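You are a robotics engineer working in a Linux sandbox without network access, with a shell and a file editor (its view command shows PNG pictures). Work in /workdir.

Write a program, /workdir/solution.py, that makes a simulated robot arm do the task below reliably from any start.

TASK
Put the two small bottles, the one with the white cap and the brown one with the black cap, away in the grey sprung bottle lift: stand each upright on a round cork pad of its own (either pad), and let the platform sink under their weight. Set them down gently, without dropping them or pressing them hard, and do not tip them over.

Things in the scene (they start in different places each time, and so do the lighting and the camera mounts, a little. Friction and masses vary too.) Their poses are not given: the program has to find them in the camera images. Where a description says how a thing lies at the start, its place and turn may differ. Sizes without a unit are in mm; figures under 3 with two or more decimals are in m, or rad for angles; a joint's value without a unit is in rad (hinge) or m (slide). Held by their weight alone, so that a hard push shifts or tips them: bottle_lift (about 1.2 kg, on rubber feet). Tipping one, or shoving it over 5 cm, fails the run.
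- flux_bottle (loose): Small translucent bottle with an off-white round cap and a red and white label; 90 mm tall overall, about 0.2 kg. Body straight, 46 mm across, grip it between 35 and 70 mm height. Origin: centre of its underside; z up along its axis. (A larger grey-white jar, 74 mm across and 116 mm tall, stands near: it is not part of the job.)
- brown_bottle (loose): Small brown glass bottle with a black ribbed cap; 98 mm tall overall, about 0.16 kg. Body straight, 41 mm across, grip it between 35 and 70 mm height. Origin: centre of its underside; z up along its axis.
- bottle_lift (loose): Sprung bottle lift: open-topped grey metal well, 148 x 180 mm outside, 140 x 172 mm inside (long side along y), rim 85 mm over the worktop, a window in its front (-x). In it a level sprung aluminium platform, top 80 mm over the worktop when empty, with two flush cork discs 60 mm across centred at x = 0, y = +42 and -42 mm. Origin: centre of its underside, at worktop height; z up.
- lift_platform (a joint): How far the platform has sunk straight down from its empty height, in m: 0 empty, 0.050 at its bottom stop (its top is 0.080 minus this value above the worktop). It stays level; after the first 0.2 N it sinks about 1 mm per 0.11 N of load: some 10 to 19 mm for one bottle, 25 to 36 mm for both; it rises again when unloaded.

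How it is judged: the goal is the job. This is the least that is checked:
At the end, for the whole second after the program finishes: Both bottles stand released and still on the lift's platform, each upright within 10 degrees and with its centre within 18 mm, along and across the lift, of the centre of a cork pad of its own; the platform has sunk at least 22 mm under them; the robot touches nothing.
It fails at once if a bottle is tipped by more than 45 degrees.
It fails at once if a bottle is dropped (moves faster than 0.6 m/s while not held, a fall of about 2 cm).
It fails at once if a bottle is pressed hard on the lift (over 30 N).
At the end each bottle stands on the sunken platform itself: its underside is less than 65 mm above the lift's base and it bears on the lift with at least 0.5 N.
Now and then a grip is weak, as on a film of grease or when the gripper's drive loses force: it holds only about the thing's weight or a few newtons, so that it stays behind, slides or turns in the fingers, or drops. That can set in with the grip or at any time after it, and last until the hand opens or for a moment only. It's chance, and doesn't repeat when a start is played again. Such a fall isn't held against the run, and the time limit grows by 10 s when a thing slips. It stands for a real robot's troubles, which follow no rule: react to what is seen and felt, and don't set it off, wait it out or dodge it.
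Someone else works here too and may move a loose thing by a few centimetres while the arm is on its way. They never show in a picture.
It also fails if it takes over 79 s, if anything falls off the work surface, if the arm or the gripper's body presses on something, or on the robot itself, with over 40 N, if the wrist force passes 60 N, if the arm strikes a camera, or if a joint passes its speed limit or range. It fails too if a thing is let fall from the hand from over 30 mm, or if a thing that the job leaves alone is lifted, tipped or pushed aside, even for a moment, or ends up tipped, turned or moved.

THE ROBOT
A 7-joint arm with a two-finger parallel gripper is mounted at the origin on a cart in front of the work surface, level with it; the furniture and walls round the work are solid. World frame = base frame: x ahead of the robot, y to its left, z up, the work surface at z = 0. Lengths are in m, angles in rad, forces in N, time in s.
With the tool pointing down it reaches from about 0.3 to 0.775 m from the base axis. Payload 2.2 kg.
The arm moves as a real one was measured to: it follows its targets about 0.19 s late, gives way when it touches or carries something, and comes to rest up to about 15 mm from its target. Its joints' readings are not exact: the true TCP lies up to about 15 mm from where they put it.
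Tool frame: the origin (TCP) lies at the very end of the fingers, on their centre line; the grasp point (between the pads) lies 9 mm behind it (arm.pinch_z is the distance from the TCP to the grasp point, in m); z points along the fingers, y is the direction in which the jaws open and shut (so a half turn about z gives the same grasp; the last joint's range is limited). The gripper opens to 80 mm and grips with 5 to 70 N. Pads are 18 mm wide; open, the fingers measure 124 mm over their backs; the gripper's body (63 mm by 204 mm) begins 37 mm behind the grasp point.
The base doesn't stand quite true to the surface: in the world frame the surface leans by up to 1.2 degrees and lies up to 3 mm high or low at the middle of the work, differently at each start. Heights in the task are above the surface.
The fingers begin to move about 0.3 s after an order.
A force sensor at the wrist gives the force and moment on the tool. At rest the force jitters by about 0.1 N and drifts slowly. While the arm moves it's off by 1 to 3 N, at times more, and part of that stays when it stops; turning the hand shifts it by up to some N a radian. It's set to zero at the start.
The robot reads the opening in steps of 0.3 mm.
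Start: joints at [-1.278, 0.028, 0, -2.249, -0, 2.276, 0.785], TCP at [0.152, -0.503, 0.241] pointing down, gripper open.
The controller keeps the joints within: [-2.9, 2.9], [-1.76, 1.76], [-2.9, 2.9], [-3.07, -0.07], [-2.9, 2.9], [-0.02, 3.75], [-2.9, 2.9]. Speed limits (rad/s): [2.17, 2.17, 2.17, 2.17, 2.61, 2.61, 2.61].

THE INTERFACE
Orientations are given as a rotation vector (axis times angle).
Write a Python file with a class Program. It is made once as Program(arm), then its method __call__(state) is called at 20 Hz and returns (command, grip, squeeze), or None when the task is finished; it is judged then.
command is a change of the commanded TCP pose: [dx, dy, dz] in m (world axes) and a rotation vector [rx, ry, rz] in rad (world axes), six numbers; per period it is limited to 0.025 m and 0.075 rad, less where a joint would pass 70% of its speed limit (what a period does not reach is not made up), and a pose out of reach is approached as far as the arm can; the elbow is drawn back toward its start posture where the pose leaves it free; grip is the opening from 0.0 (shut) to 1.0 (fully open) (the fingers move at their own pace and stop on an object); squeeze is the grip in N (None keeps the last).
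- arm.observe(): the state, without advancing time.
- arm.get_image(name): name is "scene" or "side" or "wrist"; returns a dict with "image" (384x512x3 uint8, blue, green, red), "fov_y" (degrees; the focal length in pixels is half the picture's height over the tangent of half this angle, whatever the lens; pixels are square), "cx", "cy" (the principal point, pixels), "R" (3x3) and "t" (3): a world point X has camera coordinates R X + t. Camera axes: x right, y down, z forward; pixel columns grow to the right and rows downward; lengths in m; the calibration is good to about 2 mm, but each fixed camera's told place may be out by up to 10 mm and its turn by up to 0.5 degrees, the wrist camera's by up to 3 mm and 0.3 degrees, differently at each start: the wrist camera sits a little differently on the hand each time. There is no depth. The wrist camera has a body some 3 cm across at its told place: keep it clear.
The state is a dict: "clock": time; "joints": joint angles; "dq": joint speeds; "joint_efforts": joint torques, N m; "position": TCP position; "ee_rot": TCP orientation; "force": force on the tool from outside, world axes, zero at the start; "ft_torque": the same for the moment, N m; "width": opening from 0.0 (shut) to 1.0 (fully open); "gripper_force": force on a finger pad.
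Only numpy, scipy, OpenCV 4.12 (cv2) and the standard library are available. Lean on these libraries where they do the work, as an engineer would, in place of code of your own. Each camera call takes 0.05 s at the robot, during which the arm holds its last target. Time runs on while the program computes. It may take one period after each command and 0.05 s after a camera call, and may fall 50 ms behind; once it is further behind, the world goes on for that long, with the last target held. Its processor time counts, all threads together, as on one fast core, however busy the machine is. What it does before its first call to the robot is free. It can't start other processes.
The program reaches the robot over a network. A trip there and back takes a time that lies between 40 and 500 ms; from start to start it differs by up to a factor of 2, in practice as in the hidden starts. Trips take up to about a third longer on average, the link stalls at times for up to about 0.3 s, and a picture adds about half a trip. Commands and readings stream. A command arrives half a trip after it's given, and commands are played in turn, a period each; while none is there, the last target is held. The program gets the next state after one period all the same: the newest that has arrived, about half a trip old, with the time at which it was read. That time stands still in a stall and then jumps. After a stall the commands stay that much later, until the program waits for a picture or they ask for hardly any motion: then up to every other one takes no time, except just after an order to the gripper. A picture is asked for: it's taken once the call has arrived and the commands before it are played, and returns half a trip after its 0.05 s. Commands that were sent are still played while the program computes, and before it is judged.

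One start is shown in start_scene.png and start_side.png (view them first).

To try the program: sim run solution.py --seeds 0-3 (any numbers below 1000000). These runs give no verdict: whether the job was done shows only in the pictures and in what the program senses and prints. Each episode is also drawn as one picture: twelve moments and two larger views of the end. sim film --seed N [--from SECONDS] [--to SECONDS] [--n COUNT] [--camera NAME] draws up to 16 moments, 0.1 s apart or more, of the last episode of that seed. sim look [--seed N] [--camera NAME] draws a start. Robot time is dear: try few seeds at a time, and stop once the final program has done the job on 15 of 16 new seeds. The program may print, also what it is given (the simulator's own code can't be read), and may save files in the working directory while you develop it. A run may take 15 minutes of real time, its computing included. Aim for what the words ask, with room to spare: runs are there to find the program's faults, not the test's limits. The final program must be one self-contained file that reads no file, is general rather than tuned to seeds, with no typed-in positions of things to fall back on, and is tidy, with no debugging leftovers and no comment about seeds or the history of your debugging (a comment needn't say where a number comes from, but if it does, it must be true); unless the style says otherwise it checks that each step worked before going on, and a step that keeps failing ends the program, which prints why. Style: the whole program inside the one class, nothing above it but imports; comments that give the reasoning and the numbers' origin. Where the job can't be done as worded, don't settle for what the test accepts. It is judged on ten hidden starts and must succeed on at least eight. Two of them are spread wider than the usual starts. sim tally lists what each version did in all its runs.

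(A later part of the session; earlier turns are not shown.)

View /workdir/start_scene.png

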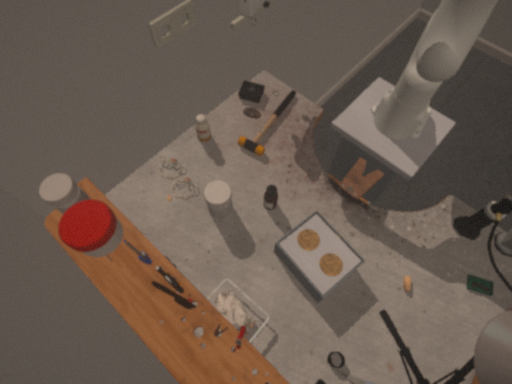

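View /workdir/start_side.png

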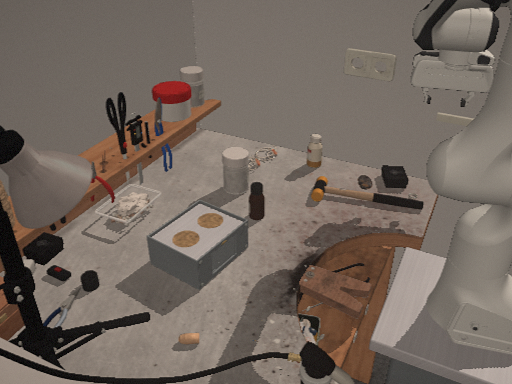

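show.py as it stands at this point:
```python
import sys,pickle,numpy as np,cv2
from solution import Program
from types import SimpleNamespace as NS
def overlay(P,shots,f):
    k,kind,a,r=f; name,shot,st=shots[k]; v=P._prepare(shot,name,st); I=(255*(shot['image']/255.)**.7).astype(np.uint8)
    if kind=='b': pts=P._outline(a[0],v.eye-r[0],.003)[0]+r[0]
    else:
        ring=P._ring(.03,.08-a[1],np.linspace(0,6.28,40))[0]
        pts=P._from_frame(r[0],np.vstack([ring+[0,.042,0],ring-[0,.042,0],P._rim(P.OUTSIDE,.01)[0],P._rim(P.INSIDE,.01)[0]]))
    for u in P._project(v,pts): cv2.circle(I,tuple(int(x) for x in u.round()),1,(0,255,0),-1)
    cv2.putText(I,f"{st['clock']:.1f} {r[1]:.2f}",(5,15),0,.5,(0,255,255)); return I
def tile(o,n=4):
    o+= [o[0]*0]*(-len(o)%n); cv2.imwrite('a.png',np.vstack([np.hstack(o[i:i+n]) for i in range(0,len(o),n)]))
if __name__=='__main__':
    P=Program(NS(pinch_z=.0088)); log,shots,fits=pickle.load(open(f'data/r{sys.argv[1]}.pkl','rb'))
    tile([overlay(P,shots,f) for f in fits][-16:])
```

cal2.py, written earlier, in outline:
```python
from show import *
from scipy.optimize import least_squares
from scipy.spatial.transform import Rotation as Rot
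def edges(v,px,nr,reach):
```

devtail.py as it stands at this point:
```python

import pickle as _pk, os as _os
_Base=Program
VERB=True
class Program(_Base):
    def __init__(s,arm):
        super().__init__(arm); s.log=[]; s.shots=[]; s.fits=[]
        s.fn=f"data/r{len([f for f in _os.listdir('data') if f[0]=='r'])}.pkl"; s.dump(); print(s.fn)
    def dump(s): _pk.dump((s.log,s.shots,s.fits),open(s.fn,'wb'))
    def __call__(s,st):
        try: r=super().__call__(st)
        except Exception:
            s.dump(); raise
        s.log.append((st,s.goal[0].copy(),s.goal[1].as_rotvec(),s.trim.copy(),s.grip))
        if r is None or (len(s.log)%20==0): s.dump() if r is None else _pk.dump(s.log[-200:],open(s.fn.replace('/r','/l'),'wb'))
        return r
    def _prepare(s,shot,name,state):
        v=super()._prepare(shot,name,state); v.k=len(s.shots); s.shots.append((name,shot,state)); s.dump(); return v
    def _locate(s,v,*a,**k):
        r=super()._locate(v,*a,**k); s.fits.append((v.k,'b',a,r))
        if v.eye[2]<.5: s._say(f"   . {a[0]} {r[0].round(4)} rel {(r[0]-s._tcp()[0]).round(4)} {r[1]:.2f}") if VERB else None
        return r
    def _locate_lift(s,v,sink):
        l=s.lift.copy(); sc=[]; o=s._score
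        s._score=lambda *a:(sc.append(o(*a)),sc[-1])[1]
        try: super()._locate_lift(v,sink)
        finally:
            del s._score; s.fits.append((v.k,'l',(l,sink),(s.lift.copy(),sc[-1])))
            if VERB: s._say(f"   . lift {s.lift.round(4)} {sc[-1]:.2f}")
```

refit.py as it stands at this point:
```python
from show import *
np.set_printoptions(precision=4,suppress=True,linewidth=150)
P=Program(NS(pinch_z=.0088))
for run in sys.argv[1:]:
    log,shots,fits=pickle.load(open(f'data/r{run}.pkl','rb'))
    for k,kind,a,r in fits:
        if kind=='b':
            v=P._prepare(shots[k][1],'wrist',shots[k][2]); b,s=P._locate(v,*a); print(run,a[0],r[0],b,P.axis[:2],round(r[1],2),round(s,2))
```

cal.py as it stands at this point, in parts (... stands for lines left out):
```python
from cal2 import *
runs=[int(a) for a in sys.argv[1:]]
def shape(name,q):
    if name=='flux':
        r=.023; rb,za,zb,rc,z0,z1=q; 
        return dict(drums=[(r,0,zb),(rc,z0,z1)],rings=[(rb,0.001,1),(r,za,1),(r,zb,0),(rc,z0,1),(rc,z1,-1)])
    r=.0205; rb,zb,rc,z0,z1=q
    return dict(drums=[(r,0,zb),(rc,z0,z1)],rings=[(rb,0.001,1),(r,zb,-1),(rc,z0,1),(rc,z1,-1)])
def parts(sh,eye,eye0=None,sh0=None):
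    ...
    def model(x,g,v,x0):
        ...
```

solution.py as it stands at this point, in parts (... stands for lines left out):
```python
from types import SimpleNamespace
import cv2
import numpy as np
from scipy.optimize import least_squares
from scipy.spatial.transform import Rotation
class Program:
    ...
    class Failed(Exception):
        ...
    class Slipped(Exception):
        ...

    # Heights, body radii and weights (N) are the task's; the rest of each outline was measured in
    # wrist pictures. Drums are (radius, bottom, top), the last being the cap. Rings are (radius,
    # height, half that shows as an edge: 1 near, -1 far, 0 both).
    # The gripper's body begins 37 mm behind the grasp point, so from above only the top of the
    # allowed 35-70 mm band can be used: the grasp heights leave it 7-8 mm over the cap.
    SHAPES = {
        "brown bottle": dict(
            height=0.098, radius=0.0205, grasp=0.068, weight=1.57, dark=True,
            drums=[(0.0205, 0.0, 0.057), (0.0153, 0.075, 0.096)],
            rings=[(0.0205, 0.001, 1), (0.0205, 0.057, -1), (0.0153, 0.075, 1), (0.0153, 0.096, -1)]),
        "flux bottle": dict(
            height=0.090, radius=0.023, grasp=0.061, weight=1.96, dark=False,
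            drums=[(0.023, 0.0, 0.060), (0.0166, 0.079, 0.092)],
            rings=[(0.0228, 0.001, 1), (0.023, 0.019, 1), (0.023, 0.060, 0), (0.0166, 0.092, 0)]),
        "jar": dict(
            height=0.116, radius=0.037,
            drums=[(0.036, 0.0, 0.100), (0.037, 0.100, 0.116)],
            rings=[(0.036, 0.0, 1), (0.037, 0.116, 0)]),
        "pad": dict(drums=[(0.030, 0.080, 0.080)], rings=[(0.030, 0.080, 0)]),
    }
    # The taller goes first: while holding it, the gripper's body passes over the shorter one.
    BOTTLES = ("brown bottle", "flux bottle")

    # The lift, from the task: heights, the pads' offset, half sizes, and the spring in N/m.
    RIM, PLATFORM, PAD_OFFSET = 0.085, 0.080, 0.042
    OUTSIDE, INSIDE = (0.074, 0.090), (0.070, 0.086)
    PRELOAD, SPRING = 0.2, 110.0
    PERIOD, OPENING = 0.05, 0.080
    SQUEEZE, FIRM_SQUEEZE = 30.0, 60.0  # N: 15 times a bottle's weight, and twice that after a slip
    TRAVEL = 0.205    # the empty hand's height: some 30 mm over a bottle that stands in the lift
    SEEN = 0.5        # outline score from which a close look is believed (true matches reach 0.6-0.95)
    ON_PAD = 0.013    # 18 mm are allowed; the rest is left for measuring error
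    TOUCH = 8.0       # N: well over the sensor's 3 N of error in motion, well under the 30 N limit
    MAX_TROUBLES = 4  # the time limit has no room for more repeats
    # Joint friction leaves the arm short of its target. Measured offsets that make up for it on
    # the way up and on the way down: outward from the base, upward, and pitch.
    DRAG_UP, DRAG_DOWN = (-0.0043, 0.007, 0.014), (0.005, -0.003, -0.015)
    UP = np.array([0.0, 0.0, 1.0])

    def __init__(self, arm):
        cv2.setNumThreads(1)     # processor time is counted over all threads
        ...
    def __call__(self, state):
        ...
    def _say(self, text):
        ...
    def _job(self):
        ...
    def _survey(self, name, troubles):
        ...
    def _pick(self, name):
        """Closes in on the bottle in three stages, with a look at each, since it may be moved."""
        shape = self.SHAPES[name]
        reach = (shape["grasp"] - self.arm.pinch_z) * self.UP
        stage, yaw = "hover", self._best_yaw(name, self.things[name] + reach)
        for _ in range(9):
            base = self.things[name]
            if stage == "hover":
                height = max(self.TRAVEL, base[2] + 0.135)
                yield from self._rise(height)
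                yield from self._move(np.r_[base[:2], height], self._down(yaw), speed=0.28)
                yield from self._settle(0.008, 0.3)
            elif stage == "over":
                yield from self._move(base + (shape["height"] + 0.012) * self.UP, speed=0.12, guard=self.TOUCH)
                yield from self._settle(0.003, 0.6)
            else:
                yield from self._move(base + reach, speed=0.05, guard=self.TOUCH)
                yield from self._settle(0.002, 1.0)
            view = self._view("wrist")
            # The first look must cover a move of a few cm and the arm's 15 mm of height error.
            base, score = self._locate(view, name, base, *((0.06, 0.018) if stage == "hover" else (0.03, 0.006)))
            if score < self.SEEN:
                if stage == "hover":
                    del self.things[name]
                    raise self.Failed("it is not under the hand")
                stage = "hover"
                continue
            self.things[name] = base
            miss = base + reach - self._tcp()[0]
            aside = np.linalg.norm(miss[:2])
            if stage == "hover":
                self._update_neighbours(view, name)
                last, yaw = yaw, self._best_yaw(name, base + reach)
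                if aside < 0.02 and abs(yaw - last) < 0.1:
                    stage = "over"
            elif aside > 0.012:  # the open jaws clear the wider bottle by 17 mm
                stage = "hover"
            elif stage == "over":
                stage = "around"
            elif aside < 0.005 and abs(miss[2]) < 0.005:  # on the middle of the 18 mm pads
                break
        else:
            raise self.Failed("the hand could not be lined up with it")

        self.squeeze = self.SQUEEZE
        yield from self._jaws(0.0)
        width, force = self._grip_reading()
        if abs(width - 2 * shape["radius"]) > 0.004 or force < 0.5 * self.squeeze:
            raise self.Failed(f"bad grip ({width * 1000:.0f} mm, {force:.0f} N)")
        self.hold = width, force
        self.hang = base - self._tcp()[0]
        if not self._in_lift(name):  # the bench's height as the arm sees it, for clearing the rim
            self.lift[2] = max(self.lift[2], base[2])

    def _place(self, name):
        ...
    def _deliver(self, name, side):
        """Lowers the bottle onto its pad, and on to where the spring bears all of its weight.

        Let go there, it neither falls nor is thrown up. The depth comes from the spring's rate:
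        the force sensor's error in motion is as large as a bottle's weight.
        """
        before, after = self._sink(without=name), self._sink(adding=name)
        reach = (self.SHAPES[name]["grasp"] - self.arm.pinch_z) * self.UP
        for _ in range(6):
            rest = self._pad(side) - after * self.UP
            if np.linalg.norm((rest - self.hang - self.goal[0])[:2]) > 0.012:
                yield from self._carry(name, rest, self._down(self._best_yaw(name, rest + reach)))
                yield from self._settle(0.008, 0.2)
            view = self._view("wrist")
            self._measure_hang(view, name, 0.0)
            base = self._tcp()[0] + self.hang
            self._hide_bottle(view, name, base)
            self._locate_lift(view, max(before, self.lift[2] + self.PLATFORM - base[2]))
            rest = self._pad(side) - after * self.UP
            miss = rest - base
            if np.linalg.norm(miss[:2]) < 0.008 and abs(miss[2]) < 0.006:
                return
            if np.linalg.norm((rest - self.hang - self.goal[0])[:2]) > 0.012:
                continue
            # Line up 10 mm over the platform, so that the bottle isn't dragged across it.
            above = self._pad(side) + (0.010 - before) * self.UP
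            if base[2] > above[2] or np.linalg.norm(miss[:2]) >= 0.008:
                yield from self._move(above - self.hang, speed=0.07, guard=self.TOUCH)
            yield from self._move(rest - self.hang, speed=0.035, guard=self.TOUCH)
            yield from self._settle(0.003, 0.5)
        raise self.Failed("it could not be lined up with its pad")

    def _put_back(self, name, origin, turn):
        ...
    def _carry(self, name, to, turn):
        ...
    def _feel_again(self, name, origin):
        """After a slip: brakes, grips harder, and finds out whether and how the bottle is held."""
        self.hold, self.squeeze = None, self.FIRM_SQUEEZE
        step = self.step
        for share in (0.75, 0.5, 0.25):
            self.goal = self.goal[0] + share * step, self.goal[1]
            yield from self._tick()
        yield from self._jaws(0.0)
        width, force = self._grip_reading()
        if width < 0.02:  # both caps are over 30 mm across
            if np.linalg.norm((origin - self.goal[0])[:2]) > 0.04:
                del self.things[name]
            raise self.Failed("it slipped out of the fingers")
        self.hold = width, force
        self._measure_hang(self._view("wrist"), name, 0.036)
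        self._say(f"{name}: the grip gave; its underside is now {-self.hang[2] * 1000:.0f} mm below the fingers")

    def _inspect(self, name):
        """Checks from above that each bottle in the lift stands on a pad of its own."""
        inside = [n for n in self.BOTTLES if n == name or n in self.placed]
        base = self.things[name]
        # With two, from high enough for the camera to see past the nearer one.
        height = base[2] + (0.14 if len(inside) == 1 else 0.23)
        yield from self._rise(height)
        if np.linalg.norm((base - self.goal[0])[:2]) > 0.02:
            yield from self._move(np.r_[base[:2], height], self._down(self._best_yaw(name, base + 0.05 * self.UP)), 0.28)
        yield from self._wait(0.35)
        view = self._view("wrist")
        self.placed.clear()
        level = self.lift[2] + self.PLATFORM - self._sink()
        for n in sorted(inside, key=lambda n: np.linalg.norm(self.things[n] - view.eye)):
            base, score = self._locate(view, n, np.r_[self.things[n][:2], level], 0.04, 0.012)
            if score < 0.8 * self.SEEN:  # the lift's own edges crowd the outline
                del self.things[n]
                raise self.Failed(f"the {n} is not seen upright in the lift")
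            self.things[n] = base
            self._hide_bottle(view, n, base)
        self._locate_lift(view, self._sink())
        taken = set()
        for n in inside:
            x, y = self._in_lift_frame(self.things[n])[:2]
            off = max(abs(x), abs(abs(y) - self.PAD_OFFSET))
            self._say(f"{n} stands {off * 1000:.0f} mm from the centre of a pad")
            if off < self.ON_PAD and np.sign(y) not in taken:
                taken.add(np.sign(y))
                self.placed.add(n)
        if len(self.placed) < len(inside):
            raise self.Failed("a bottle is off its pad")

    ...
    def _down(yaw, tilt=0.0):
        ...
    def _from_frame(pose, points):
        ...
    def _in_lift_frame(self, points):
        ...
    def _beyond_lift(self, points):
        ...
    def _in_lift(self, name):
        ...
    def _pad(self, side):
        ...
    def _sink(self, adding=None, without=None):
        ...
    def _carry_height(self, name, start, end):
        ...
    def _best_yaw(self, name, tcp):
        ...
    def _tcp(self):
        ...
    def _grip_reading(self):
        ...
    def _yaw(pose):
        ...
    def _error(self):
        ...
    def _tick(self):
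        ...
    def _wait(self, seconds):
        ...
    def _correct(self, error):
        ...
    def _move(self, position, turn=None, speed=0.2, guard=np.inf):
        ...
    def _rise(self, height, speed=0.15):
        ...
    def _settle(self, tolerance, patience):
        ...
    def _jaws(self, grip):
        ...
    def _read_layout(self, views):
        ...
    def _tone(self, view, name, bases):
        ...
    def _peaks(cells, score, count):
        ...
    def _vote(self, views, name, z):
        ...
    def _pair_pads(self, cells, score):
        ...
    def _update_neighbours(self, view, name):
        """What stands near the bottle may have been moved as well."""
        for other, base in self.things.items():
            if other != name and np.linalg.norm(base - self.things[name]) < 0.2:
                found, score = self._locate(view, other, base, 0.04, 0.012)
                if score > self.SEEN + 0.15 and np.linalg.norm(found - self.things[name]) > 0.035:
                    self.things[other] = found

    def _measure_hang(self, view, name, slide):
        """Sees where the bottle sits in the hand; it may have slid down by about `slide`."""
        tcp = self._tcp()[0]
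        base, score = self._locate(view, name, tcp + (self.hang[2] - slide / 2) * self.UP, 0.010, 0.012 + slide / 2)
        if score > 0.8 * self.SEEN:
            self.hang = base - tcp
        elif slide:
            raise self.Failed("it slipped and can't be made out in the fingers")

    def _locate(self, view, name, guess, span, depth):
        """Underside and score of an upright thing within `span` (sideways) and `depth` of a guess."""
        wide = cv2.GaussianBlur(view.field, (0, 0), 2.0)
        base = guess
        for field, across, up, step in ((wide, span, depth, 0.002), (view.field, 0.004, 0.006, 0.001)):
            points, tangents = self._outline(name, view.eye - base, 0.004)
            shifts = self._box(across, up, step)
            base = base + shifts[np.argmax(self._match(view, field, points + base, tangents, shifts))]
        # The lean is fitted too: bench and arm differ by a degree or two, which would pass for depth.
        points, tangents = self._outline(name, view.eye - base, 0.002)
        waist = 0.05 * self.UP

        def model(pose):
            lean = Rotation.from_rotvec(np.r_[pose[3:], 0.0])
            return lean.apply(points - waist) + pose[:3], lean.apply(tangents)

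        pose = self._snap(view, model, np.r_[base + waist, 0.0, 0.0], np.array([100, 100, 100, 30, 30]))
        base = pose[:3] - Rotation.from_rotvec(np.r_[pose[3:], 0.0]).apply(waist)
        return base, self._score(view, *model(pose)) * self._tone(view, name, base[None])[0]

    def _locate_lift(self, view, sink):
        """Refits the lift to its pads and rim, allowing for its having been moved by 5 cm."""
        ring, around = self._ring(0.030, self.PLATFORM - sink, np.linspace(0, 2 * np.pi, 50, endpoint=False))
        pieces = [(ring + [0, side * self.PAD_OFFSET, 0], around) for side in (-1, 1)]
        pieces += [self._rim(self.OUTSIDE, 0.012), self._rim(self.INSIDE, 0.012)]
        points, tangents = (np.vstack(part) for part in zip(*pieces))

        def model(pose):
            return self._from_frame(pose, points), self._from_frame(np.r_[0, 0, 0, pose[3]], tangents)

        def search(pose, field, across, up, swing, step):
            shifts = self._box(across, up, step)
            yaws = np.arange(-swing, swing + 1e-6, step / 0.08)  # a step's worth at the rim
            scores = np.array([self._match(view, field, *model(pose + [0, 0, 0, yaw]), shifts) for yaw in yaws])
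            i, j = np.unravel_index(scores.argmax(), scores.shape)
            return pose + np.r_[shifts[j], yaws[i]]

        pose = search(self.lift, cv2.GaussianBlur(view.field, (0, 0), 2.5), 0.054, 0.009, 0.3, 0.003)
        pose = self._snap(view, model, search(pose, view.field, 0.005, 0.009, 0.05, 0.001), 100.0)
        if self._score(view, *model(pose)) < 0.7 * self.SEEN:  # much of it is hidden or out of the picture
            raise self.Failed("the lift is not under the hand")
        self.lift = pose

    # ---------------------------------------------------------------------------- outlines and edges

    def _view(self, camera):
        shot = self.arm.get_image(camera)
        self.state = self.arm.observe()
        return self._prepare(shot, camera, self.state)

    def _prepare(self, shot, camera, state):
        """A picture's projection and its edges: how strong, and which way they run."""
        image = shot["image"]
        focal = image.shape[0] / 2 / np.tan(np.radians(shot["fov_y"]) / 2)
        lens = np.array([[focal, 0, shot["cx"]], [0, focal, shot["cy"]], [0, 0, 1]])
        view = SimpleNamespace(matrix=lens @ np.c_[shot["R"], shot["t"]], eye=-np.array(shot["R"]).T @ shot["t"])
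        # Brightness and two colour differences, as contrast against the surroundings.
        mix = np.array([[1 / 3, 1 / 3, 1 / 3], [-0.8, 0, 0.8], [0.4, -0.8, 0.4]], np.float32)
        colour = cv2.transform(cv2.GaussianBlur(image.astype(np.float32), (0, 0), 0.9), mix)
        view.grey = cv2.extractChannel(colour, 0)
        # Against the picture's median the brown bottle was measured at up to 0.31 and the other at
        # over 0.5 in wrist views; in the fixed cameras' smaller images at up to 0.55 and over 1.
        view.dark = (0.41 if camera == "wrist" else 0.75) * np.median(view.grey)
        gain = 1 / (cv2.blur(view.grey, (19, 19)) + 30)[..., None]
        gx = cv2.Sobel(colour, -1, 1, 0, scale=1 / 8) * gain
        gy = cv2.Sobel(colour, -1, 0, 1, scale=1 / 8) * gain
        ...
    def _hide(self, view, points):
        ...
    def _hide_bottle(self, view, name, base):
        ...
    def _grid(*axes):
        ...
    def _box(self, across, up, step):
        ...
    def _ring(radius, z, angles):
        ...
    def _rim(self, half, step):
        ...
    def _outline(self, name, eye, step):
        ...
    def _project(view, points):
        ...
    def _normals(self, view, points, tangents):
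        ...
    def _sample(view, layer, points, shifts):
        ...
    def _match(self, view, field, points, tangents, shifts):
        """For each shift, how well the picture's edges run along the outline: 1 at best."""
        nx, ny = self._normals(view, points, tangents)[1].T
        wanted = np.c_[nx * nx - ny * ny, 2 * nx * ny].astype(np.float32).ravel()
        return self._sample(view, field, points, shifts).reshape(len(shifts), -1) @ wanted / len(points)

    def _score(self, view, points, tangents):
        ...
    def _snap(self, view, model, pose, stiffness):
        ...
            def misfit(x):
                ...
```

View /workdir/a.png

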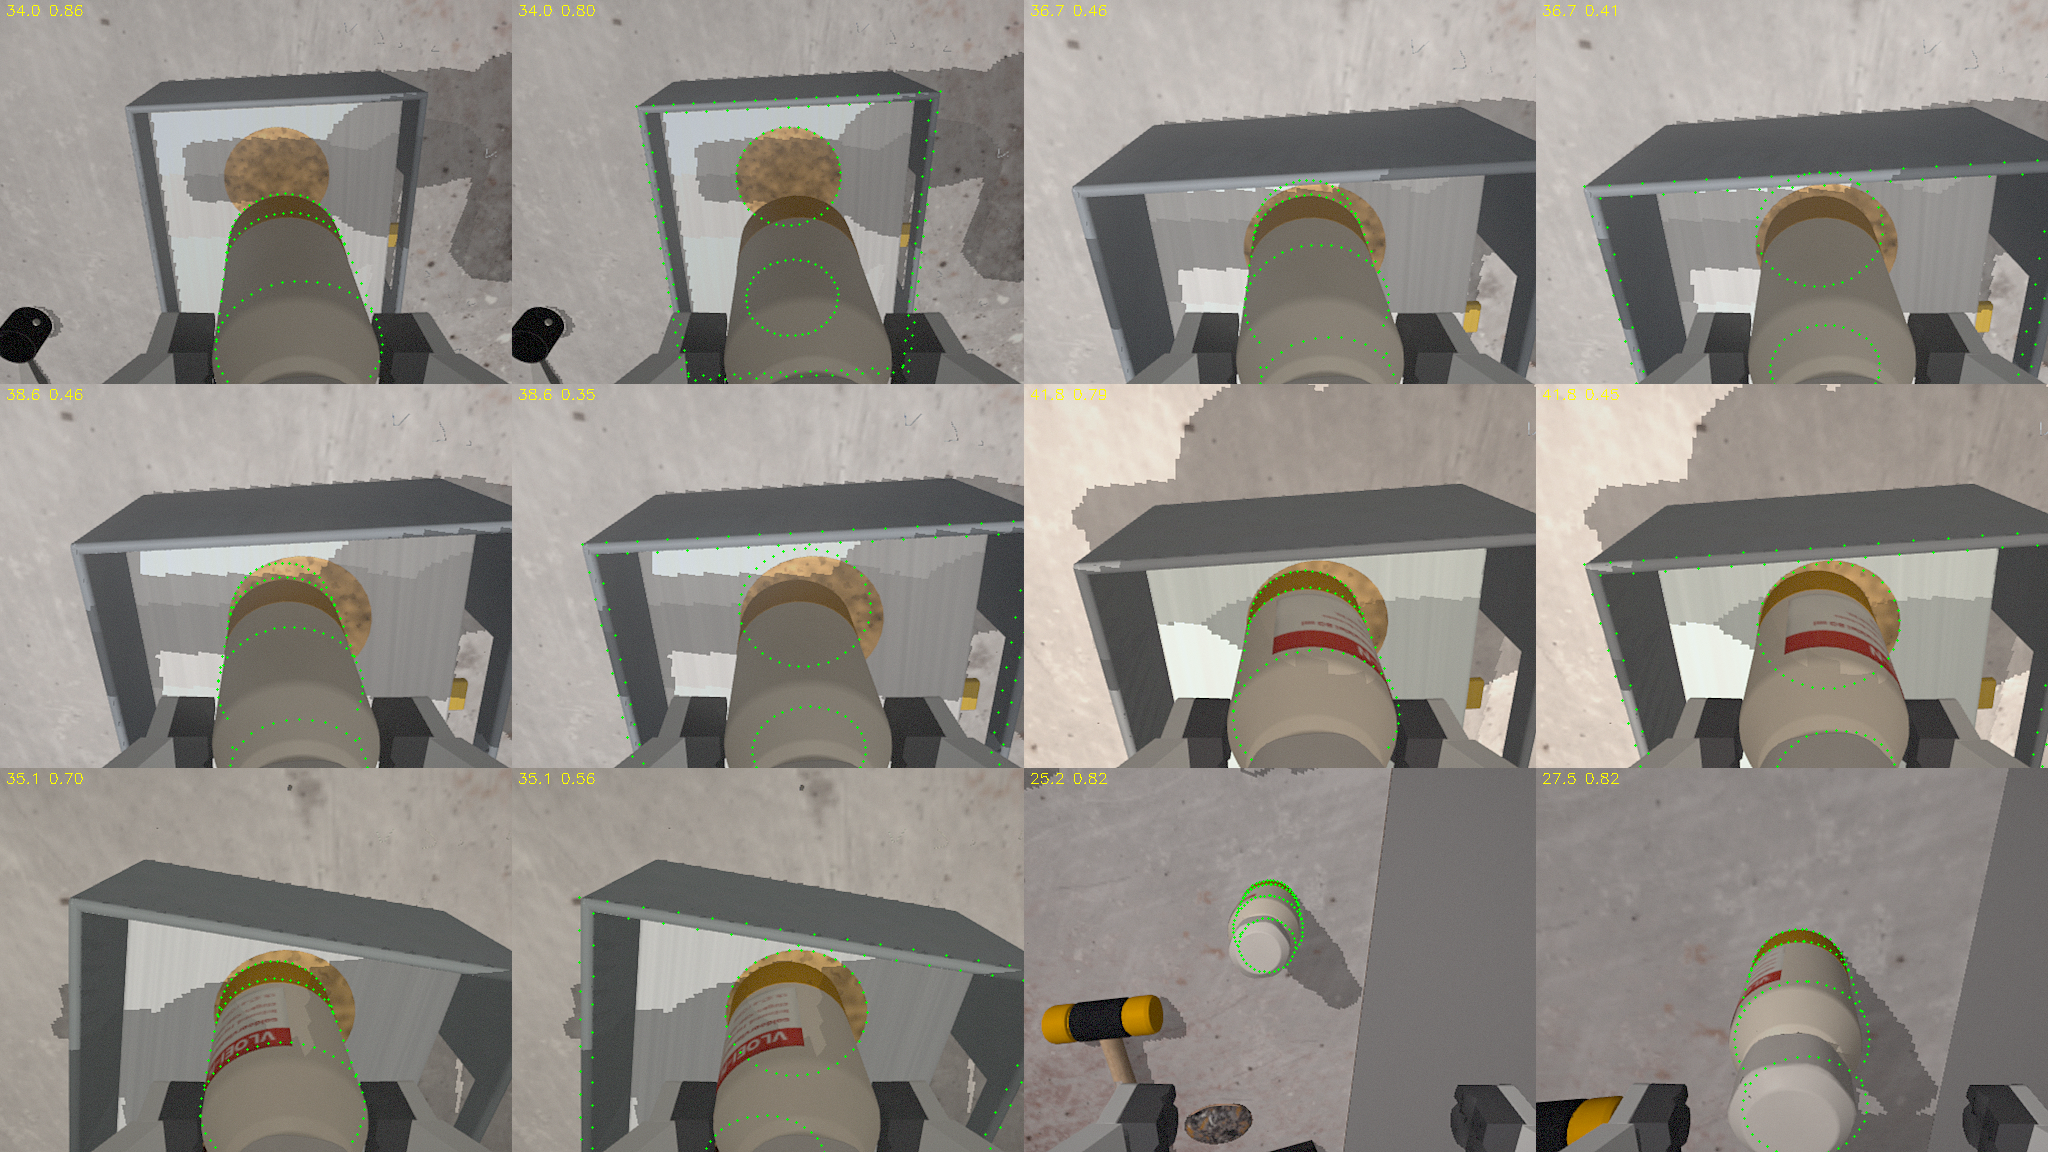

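```bash
cd /workdir; python3 - <<'E'
s=open('solution.py').read()
a=s.index("    def _measure_hang"); b=s.index("    # ---------------------------------------------------------------------------- outlines and edges")
s=s[:a]+'''    def _measure_hang(self, view, name, slide):
        """Sees where the bottle sits in the hand, `slide` at most lower than before; False if unsure."""
        tcp = self._tcp()[0]
        base, score = self._locate(view, name, tcp + self.hang, 0.010, slide)
        if score > self.SEEN + 0.1:
            self.hang = base - tcp
        return score > self.SEEN + 0.1

    def _locate(self, view, name, guess, span, depth):
        """Underside and score of an upright thing within `span` (sideways) and `depth` of a guess."""
        points, tangents = self._outline(name, view.eye - guess, 0.004)
        shifts = self._box(span, depth, 0.002)
        match = self._match(view, cv2.GaussianBlur(view.field, (0, 0), 2.0), points + guess, tangents, shifts)
        # One ring can pass for another at a wrong height, so the best places at three heights
        # are all followed up, and so is the guess itself.
        bests = [np.argmax(np.where(shifts[:, 2] == z, match, -1)) for z in np.unique(shifts[:, 2])]
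        starts = [guess + shifts[i] for i in sorted(bests, key=lambda i: -match[i])[:3]]
        if depth:
            starts.append(guess)
        return max((self._refine(view, name, start) for start in starts), key=lambda fit: fit[1])

    def _refine(self, view, name, base):
        points, tangents = self._outline(name, view.eye - base, 0.0025)
        shifts = self._box(0.003, 0.003, 0.001)
        base = base + shifts[np.argmax(self._match(view, view.field, points + base, tangents, shifts))]
        # The lean is fitted too: bench and arm differ by a degree or two, which would pass for depth.
        # It turns about the waist, between the centre of mass and the grasp, which is what counts.
        waist = 0.05 * self.UP

        def model(pose):
            lean = Rotation.from_rotvec([pose[3], pose[4], 0.0]).as_matrix().T
            return (points - waist) @ lean + waist + pose[:3], tangents @ lean

        pose = self._snap(view, model, np.r_[base, 0.0, 0.0], np.array([100, 100, 100, 30, 30]))
        return pose[:3], self._score(view, *model(pose)) * self._tone(view, name, pose[None, :3])[0]

    def _locate_lift(self, view, sink):
        """Refits the lift to its pads and rim."""
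        ring, around = self._ring(0.030, self.PLATFORM - sink, np.linspace(0, 2 * np.pi, 50, endpoint=False))
        pieces = [(ring + [0, side * self.PAD_OFFSET, 0], around) for side in (-1, 1)]
        pieces += [self._rim(self.OUTSIDE, 0.012), self._rim(self.INSIDE, 0.012)]
        points, tangents = (np.vstack(part) for part in zip(*pieces))
        top = self.PLATFORM * self.UP

        def model(pose):  # x, y, z, yaw, and a lean about the platform's centre
            turn = Rotation.from_euler("zxy", pose[3:]).as_matrix().T
            return (points - top) @ turn + top + pose[:3], tangents @ turn

        def search(pose, field, across, up, swing, step):
            shifts = self._box(across, up, step)
            yaws = np.arange(-swing, swing + 1e-6, step / 0.08)  # a step's worth at the rim
            scores = np.array([self._match(view, field, *model(pose + [0, 0, 0, yaw, 0, 0]), shifts) for yaw in yaws])
            i, j = np.unravel_index(scores.argmax(), scores.shape)
            return pose + np.r_[shifts[j], yaws[i], 0, 0]

        # First near where it was; if that fits poorly, as far as it may have been moved.
        wide, fits = cv2.GaussianBlur(view.field, (0, 0), 2.5), []
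        for across, swing in ((0.021, 0.15), (0.060, 0.375)):
            pose = search(np.r_[self.lift, 0, 0], wide, across, 0.009, swing, 0.003)
            pose = search(pose, view.field, 0.004, 0.006, 0.0375, 0.001)
            pose = self._snap(view, model, pose, np.array([100, 100, 100, 30, 30, 30]))
            fits.append((self._score(view, *model(pose)), pose))
            if fits[-1][0] > self.SEEN + 0.1:
                break
        score, pose = max(fits, key=lambda fit: fit[0])
        if score < self.SEEN - 0.1:  # from close by, much of it is hidden or out of the picture
            raise self.Failed("the lift is not under the hand")
        self.lift = pose[:4]

'''+s[b:]
s=s.replace('''            self._measure_hang(view, name, 0.0)
''','''            self._measure_hang(view, name, 0.012)  # it can slide that far before the jaws feel it
''')
s=s.replace('''        self._measure_hang(self._view("wrist"), name, 0.036)
''','''        if not self._measure_hang(self._view("wrist"), name, 0.042):
            # Lowest that it can hang, by the top of its cap; it is then put back by touch.
            self.hang[2] = -self.SHAPES[name]["height"]
            raise self.Failed("it slipped and can't be made out in the fingers")
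''')
s=s.replace('''            base, score = self._locate(view, name, base, *((0.06, 0.018) if stage == "hover" else (0.03, 0.006)))''','''            base, score = self._locate(view, name, base, *self.LOOKS[stage])''')
s=s.replace('''            # The first look must cover a move of a few cm and the arm's 15 mm of height error.
''','')
s=s.replace('''    # Joint friction leaves''','''    # How far each look before a grasp searches, sideways and in height. The first must cover a
    # move of a few cm and the arm's 15 mm of error; only from close by is the height well seen.
    LOOKS = {"hover": (0.06, 0.018), "over": (0.03, 0.018), "around": (0.02, 0.006)}
    # Joint friction leaves''')
s=s.replace("score < 0.8 * self.SEEN:","score < self.SEEN - 0.1:")
open('solution.py','w').write(s)
d=open('devtail.py').read().replace("sc[-1])))","max(sc))))").replace("{sc[-1]:.2f}","{np.round(sc,2)}")
open('devtail.py','w').write(d)
E
cat > refit.py <<'E'
from show import *
import time
cv2.setNumThreads(1)
np.set_printoptions(precision=1,suppress=True,linewidth=150)
P=Program(NS(pinch_z=.0088))
for run in sys.argv[1:]:
    log,shots,fits=pickle.load(open(f'data/r{run}.pkl','rb')); lastk=-1
    for k,kind,a,r in fits:
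        if k<3: continue
        if k!=lastk: v=P._prepare(shots[k][1],'wrist',shots[k][2]); hid=[]
        lastk=k; st=shots[k][2]; t=time.process_time()
        if kind=='b':
            a=list(a); a[0]={'brown':'brown bottle','flux':'flux bottle'}.get(a[0],a[0])
            if a[2]==.03 and a[3]==.006: a[3]=.018
            b,s=P._locate(v,*a); hid.append((a[0],b))
            if a[0][0]=='f': print(run,round(st['clock'],1),a[0][0],(r[0]-st['position'])*1000,(b-st['position'])*1000,round(r[1],2),round(s,2),'t',round(time.process_time()-t,2))
        else:
            for n,b in hid: P._hide_bottle(v,n,b)
            P.lift=a[0].copy(); sc=[]; o=P._score; P._score=lambda *x:(sc.append(round(o(*x),2)),sc[-1])[1]
            try: P._locate_lift(v,a[1])
            except P.Failed: print('FAIL')
            del P._score; print(run,round(st['clock'],1),'    lift',(P.lift-r[0])*1000,round(r[1],2),sc,'t',round(time.process_time()-t,2))
E
python3 refit.py 8 9 10 11 1 7
```

```text
8 6.0 f [ -68.8  180.5 -204.2] [ -70.2  185.2 -204.4] 0.91 0.36 t 0.44
8 15.8     lift [0.2 0.  0.6 5.7] 0.93 [0.28, 0.94] t 2.89
8 17.4     lift [-0.4  0.3 -0.7 10.8] 0.91 [0.91] t 0.08
8 20.0     lift [-0.   0.6 -0.   6.3] 0.82 [0.85] t 0.1
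8 22.8     lift [-0.4  0.6 -1.3  6.6] 0.84 [0.88] t 0.17
8 25.5 f [  -9.8   -8.2 -207.1] [ -10.1   -5.3 -207.1] 0.85 0.85 t 0.4
8 27.6 f [ -3.9   4.8 -95.2] [ -4.3   8.1 -95.5] 0.84 0.84 t 0.42
8 30.1 f [  0.5   1.6 -53.8] [  0.    4.9 -53.7] 0.8 0.82 t 0.4
8 34.0 f [ -1.9   2.3 -54.9] [ -1.9   5.6 -54.8] 0.86 0.87 t 0.11
8 34.0     lift [ 0.  -0.1 -0.5  1. ] 0.8 [0.81] t 0.07
8 36.7 f [ -1.7   2.1 -73.2] [ -2.   6. -56.] 0.46 0.86 t 0.1
8 36.7     lift [ 0.9  0.3 -0.4 11. ] 0.41 [0.41, 0.41] t 3.53
8 38.6 f [ -0.4   1.5 -73.9] [ -0.1   2.2 -60.8] 0.46 0.5 t 0.22
FAIL
8 38.6     lift [-0.2  0.4 -0.1  0.7] 0.35 [0.34, 0.34] t 3.62
8 40.3 f [ -1.1   1.5 -72.7] [ -1.3   5.6 -55.5] 0.4 0.86 t 0.21
FAIL
8 40.3     lift [ 2.  -2.2 -3.6  2.8] 0.38 [0.39, 0.39] t 3.58
8 43.2 f [   2.7   -3.9 -229.7] [   2.4   -0.9 -229.7] 0.88 0.88 t 0.36
8 43.2     lift [0.2 0.3 2.4 3.7] 0.78 [0.88] t 0.19
9 17.8     lift [-0.1  0.5 -0.5  3.7] 0.91 [0.93] t 0.07
9 20.0     lift [0.  0.6 0.1 3.6] 0.92 [0.93] t 0.08
9 22.7     lift [-0.3  0.7 -1.   3.5] 0.87 [0.91] t 0.2
9 25.8 f [   7.7    6.2 -203.6] [   7.8    7.9 -203.2] 0.85 0.85 t 0.35
9 27.6 f [  8.5  18.7 -97.7] [  7.4  20.5 -98.8] 0.75 0.8 t 0.4
9 29.6 f [   1.5   -7.3 -203.5] [   1.2   -5.7 -203.7] 0.84 0.84 t 0.3
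9 31.8 f [ -0.7   5.1 -96.7] [ -1.5   6.6 -96.3] 0.8 0.79 t 0.44
9 34.4 f [  0.9   1.  -56.2] [  1.3   2.5 -52.9] 0.71 0.81 t 0.41
9 39.2 f [ -1.9  -0.9 -55.5] [  1.1  -0.5 -53.8] 0.8 0.86 t 0.1
9 39.2     lift [ 0.  -0.1 -0.8  0.2] 0.82 [0.83] t 0.07
9 41.8 f [  0.4  -0.7 -56.5] [  1.3  -0.6 -53.8] 0.79 0.86 t 0.1
9 41.8     lift [ 0.1 -0.5 -1.   0.3] 0.45 [0.54, 0.54] t 3.87
9 44.9 f [   6.5   -9.5 -231.7] [   6.    -7.4 -231.7] 0.87 0.87 t 0.25
9 44.9     lift [-0.1  0.5  1.5 -0.5] 0.85 [0.9] t 0.16
10 17.6     lift [ 0.   0.1 -0.2 -0.5] 0.92 [0.93] t 0.08
10 19.7     lift [ 0.   0.2 -0.3  1. ] 0.82 [0.84] t 0.11
10 22.3     lift [-0.3  0.3 -0.4  2.9] 0.92 [0.92] t 0.17
10 25.2 f [  11.9    0.9 -205.6] [  12.3    2.7 -205.4] 0.87 0.87 t 0.49
10 27.1 f [ -1.    4.4 -97.2] [ -0.7   6.9 -97.5] 0.77 0.77 t 0.44
10 28.7 f [  0.9   2.5 -56.1] [  1.3   2.9 -56.2] 0.67 0.69 t 0.4
10 32.5 f [  1.1   2.  -55.3] [  2.7   3.4 -54.1] 0.69 0.78 t 0.11
10 32.5     lift [-0.  -0.2 -0.4  0. ] 0.88 [0.89] t 0.07
10 35.1 f [  3.1   1.8 -56.6] [  3.1   2.4 -56.4] 0.7 0.73 t 0.1
10 35.1     lift [ 0.5  0.2 -0.7 -5.2] 0.56 [0.59, 0.59] t 3.91
10 38.0 f [   7.9   -4.4 -227.4] [   7.1   -2.2 -228.4] 0.85 0.86 t 0.46
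10 38.0     lift [-0.1  0.1  0.9 -2.7] 0.85 [0.87] t 0.17
11 15.2     lift [-0.7  0.2 -1.4  2.2] 0.91 [0.88] t 0.07
11 16.6     lift [-0.1  0.  -0.8 -1.5] 0.9 [0.89] t 0.09
11 19.2     lift [-0.1 -0.  -0.3  0.6] 0.66 [0.69] t 0.1
11 21.8     lift [ 0.1  0.2 -1.2 -2. ] 0.83 [0.9] t 0.11
11 25.2 f [   0.7   17.7 -219.7] [  -0.1   20.1 -219.4] 0.82 0.83 t 0.47
11 27.5 f [  2.7   7.1 -84.5] [  1.2   8.9 -84.7] 0.82 0.81 t 0.4
11 29.8 f [  2.7  -0.3 -53.4] [  0.6   1.3 -54.3] 0.82 0.82 t 0.44
11 35.1 f [ -4.4  -0.8 -53.4] [ -0.6   0.3 -53.7] 0.85 0.87 t 0.1
11 35.1     lift [-0.3 -0.1  0.1 -1.6] 0.85 [0.85] t 0.07
11 37.7 f [ -1.9  -0.5 -55.5] [ -0.3   0.3 -54.4] 0.77 0.87 t 0.16
11 37.7     lift [-0.1 -0.2 -0.4 -6. ] 0.56 [0.59, 0.59] t 3.64
11 40.8 f [   0.5   -5.5 -230.9] [  -0.5   -3.  -231. ] 0.86 0.87 t 0.46
11 40.8     lift [-0.2  0.3  1.2 -1.1] 0.85 [0.88] t 0.19
1 15.3     lift [-0.  -0.1  0.5 -3.8] 0.88 [0.94] t 0.1
1 22.8 f [   5.4    2.9 -119.7] [   5.4    5.3 -126.4] 0.57 0.81 t 0.53
1 24.7 f [  1.6  -0.5 -96.8] [   1.7    2.4 -104.8] 0.59 0.79 t 0.09
1 26.0 f [ -0.8   5.3 -62. ] [ -0.6   4.9 -61. ] 0.63 0.78 t 0.1
1 30.4 f [  2.1   4.8 -58.9] [  0.4   6.7 -62.5] 0.64 0.77 t 0.09
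1 30.4     lift [ 0.1 -0.1 -0.2 -0.3] 0.81 [0.84] t 0.06
1 35.3 f [  -3.9    3.4 -130.3] [  -4.2    4.7 -127. ] 0.58 0.84 t 0.28
7 15.6     lift [ 0.1  0.1  0.3 -7.2] 0.89 [0.93] t 0.07
7 23.0 f [  -2.6   -7.9 -129.6] [  -3.5   -7.6 -129.7] 0.75 0.76 t 0.45
7 24.9 f [  1.   -0.1 -99.4] [ -0.5   0.3 -99.3] 0.73 0.74 t 0.1
7 26.3 f [ -0.8   2.1 -55.4] [ -1.4   2.6 -53.2] 0.62 0.73 t 0.09
7 32.5 f [  1.3  -1.  -54.3] [  2.    0.5 -54.4] 0.78 0.77 t 0.1
7 32.5     lift [-0.2 -0.  -0.  -0.8] 0.78 [0.8] t 0.08
7 38.0 f [  -2.4   -3.2 -130.3] [  -3.6   -1.8 -131.3] 0.77 0.78 t 0.34
```

```bash
cd /workdir; python3 - <<'E'
s=open('solution.py').read()
s=s.replace('''        return self._sample(view, field, points, shifts).reshape(len(shifts), -1) @ wanted / len(points)
''','''        batches = np.array_split(shifts, len(shifts) // 128 + 1)  # small enough to stay in the cache
        return np.concatenate([self._sample(view, field, points, batch).reshape(len(batch), -1) @ wanted
                               for batch in batches]) / len(points)
''')
open('solution.py','w').write(s)
E
cat > cal3.py <<'E'
from cal2 import *
exec(open('cal.py').read().split("TILT=")[0].split("runs=[int(a) for a in sys.argv[1:]]")[1])
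V=[];poses=[];prior=[]
for run in range(12):
    log,shots,fits=pickle.load(open(f'data/r{run}.pkl','rb'))
    f=[f for f in fits if f[1]=='b' and f[2][0][0]=='f'][-1]; L=[g for g in fits if g[1]=='l'][-1][3][0]; k=f[0]
    v=P._prepare(shots[k][1],'wrist',shots[k][2]); b=P._locate(v,'flux bottle',f[3][0],.01,.006)[0]; P._hide_bottle(v,'flux bottle',b)
    best=None
    for sink in np.arange(.02,.04,.002):
        P.lift=L.copy(); keep=[]; o_=P._snap; P._snap=lambda *a:(keep.append((o_(*a),a[1])),keep[-1][0])[1]
        P._locate_lift(v,sink); del P._snap; pose,m=keep[0]; pts,t=m(pose); px,nr=P._normals(v,pts[:100],t[:100]); e,ok=edges(v,px,nr,3); r=np.minimum(abs(((e-px)*nr).sum(1)[ok]),1.5).mean()
        if best is None or r<best[0]: best=(r,sink,pose)
    r,sink,pose=best; R=Rot.from_euler('zxy',pose[3:]); n=R.apply(P.UP); c=pose[:3]+[0,0,.08]-sink*n; z=c[2]-((b-c)[:2]@n[:2])/n[2]
    print(run,'sink',round(sink,3),round(r,2),'lean',pose[4:],'plane z',round(z,4),'flux z',round(b[2],4))
    v=P._prepare(shots[k][1],'wrist',shots[k][2]); v.img=shots[k][1]['image']; V.append(v); poses.append(np.r_[f[3][0][:2],z,pose[4:]]); prior.append([z,*pose[4:]])
q=np.array([.0228,.019,.062,.0166,.079,.093]); name='flux'
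x=np.r_[q,np.ravel(poses)]; n=len(q); prior=np.array(prior)
def model(x,g,v,x0):
    p=x[n+5*g:n+5*g+5]; R=Rot.from_rotvec([p[3],p[4],0]); p0=x0[n+5*g:n+5*g+5]
    pts,t=parts(shape(name,x[:n]),R.inv().apply(v.eye-p[:3]),v.eye-p0[:3],shape(name,x0[:n])); return R.apply(pts)+p[:3],R.apply(t)
for reach in (6,5,4,3,2,2):
    obs=[]; x0=x.copy()
    for g,v in enumerate(V):
        px,nr=P._normals(v,*model(x,g,v,x0)); e,ok=edges(v,px,nr,reach); obs.append((g,v,e,nr,ok))
    f=lambda x:np.concatenate([((P._project(v,model(x,g,v,x0)[0])-e)*nr).sum(1)[ok] for g,v,e,nr,ok in obs]+[((x[n:].reshape(-1,5)[:,2:]-prior)*[100,40,40]).ravel()]*25)
    x=least_squares(f,x,loss='cauchy',f_scale=reach/4,x_scale=.001,max_nfev=6).x
print(x[:n],np.median(abs(f(x)))); print(x[n:].reshape(-1,5)[:,2:]-prior)
for g,v,e,nr,ok in obs:
    u=P._project(v,model(x,g,v,x0)[0]); c=np.median(u,0).round().astype(int); h=100 if g<8 else 50
    I=cv2.copyMakeBorder(v.img,h,h,h,h,0)[c[1]:c[1]+2*h,c[0]:c[0]+2*h]; I=cv2.resize(np.clip(I*1.5,0,255).astype(np.uint8),(400,400),interpolation=cv2.INTER_CUBIC)
    for w in (u-c+h+.5)*200/h-.5: cv2.circle(I,tuple(int(a) for a in w.round()),1,(0,255,0),-1)
    o.append(I)
tile(o,4)
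E
python3 cal3.py
```

View /workdir/a.png

```text
0 sink 0.03 0.23 lean [-0.0025 -0.0077] plane z 0.06 flux z 0.0641
1 sink 0.028 0.11 lean [-0.0192  0.0025] plane z 0.0548 flux z 0.0582
2 sink 0.032 0.15 lean [-0.0154  0.0079] plane z 0.0511 flux z 0.0552
3 sink 0.032 0.16 lean [ 0.0065 -0.0107] plane z 0.0524 flux z 0.057
4 sink 0.032 0.21 lean [ 0.0022 -0.0075] plane z 0.0552 flux z 0.0596
5 sink 0.032 0.13 lean [-0.0022 -0.026 ] plane z 0.0486 flux z 0.051
6 sink 0.03 0.24 lean [-0.0137  0.0032] plane z 0.0593 flux z 0.062
7 sink 0.034 0.17 lean [ 0.0055 -0.0149] plane z 0.0569 flux z 0.061
8 sink 0.03 0.27 lean [-0.0389 -0.0011] plane z 0.0529 flux z 0.051
9 sink 0.03 0.28 lean [-0.0306 -0.0073] plane z 0.0544 flux z 0.0542
10 sink 0.03 0.26 lean [-0.0193  0.0015] plane z 0.0558 flux z 0.0584
11 sink 0.034 0.29 lean [-0.015  -0.0042] plane z 0.0442 flux z 0.0468
[0.0232 0.021  0.0598 0.0165 0.0831 0.0976] 0.22247096423928261
[[ 0.001  -0.0008 -0.0057]
 [ 0.0006  0.0023  0.0025]
 [ 0.0011 -0.0007 -0.009 ]
 [ 0.0018  0.0016  0.0005]
 [ 0.0017  0.0013 -0.0065]
 [ 0.0003  0.0001 -0.0036]
 [-0.0005  0.0022 -0.001 ]
 [ 0.0015 -0.0001 -0.0051]
 [-0.0033  0.0035  0.0017]
 [-0.0021  0.0058  0.0024]
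 [-0.0018  0.002  -0.0026]
 [ 0.0007 -0.0055 -0.0067]]
```

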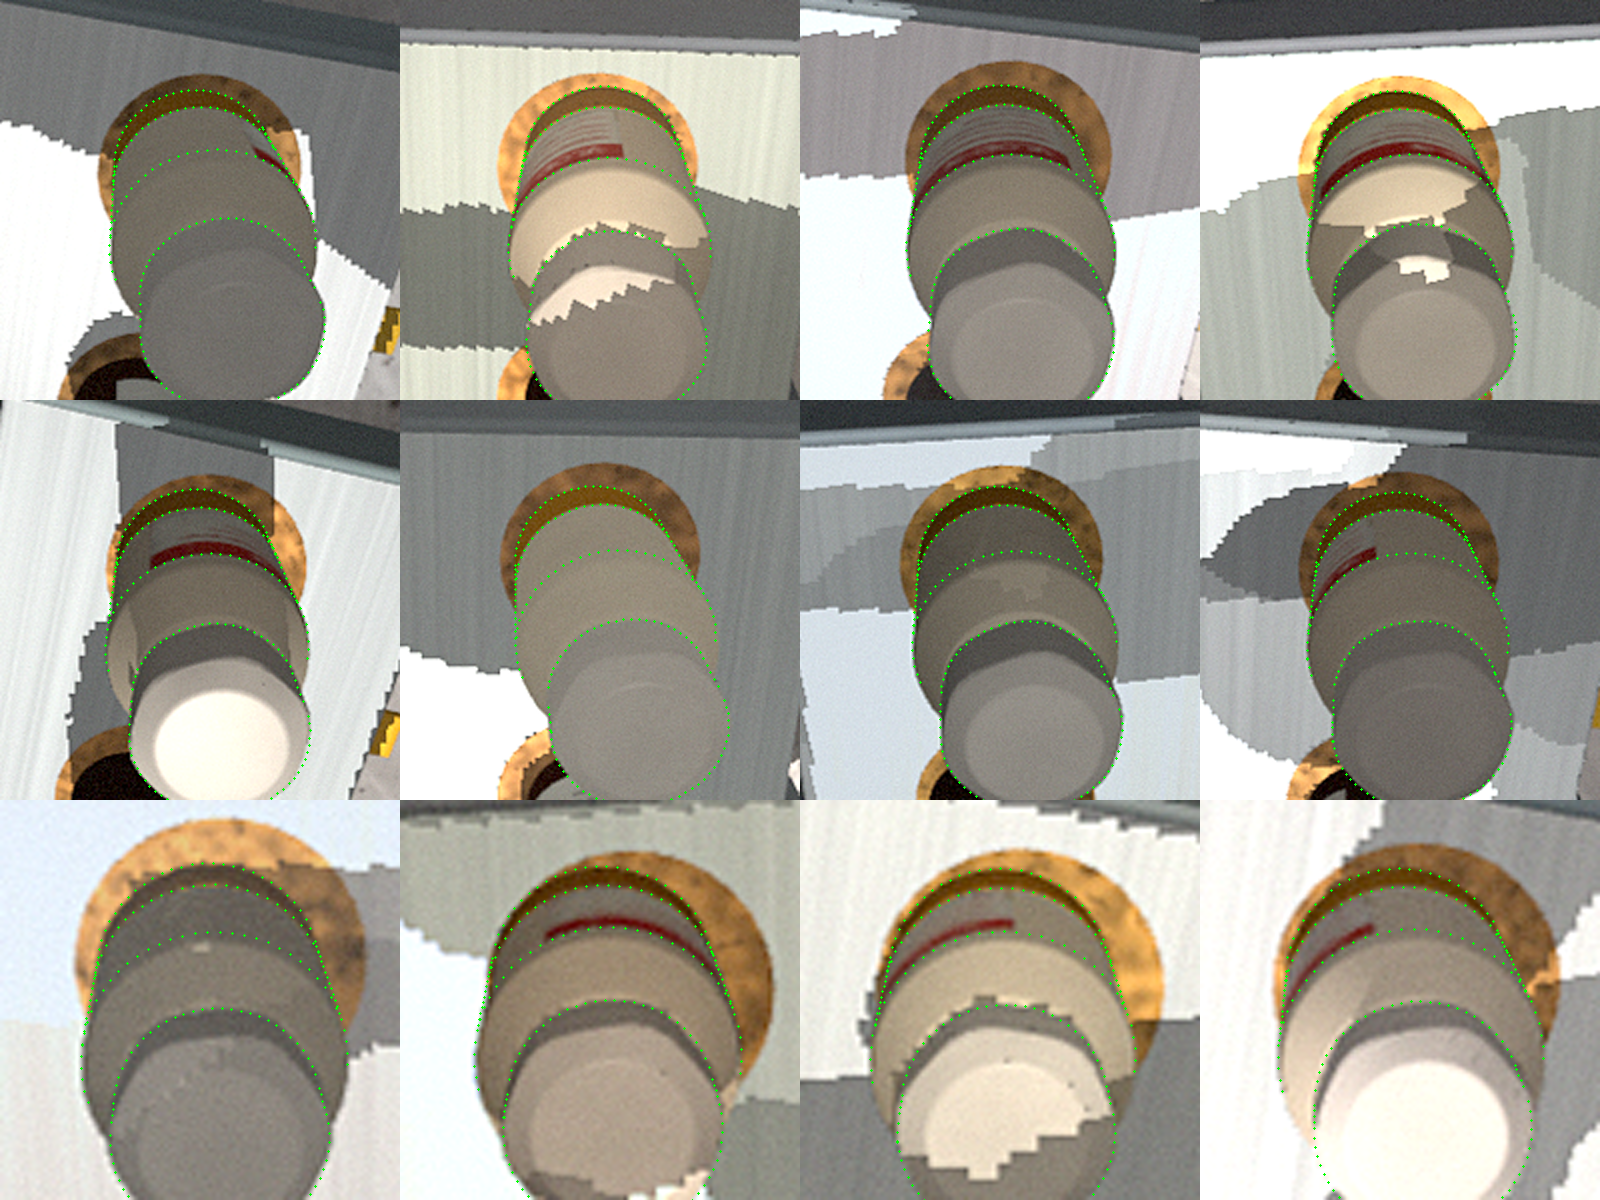

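```bash
cd /workdir; python3 - <<'E'
s=open('solution.py').read()
s=s.replace('''height=0.090, radius=0.023, grasp=0.061, weight=1.96, dark=False,
            drums=[(0.023, 0.0, 0.060), (0.0166, 0.079, 0.092)],
            rings=[(0.0228, 0.001, 1), (0.023, 0.019, 1), (0.023, 0.060, 0), (0.0166, 0.092, 0)]),''','''height=0.099, radius=0.023, weight=1.96, dark=False,
            drums=[(0.023, 0.0, 0.062), (0.0165, 0.083, 0.0975)],
            rings=[(0.023, 0.001, 1), (0.023, 0.021, 1), (0.023, 0.062, 0), (0.0165, 0.083, 1), (0.0165, 0.0975, -1)]),''')
open('solution.py','w').write(s)
E
python3 -c "
from show import *
P=Program(NS(pinch_z=.0088)); o=[]
for run in (0,1,3,5):
  log,shots,fits=pickle.load(open(f'data/r{run}.pkl','rb')); V=[P._prepare(s[1],s[0],s[2]) for s in shots[:3]]; P.things={};P.lift=None; P._read_layout(V); v=V[2]
  for n in P.BOTTLES:
    b=P._locate(v,n,P.things[n],.03,0)[0]; u=P._project(v,P._outline(n,v.eye-b,.005)[0]+b); c=P._project(v,b+[0,0,.05]).round().astype(int); h=28
    I=cv2.resize((255*(shots[2][1]['image']/255.)**.6).astype(np.uint8)[c[1]-h:c[1]+h,c[0]-h:c[0]+h],(448,448),interpolation=cv2.INTER_CUBIC)
    for w in (u-c+h+.5)*8-.5: cv2.circle(I,tuple(int(a) for a in w.round()),1,(0,255,0),-1)
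    for w in (P._project(v,P._ring(.014,.09,np.linspace(0,6.3,30))[0]+b)-c+h+.5)*8-.5: cv2.circle(I,tuple(int(a) for a in w.round()),1,(0,0,255),-1)
    o.append(I)
tile(o)
"
```

View /workdir/a.png

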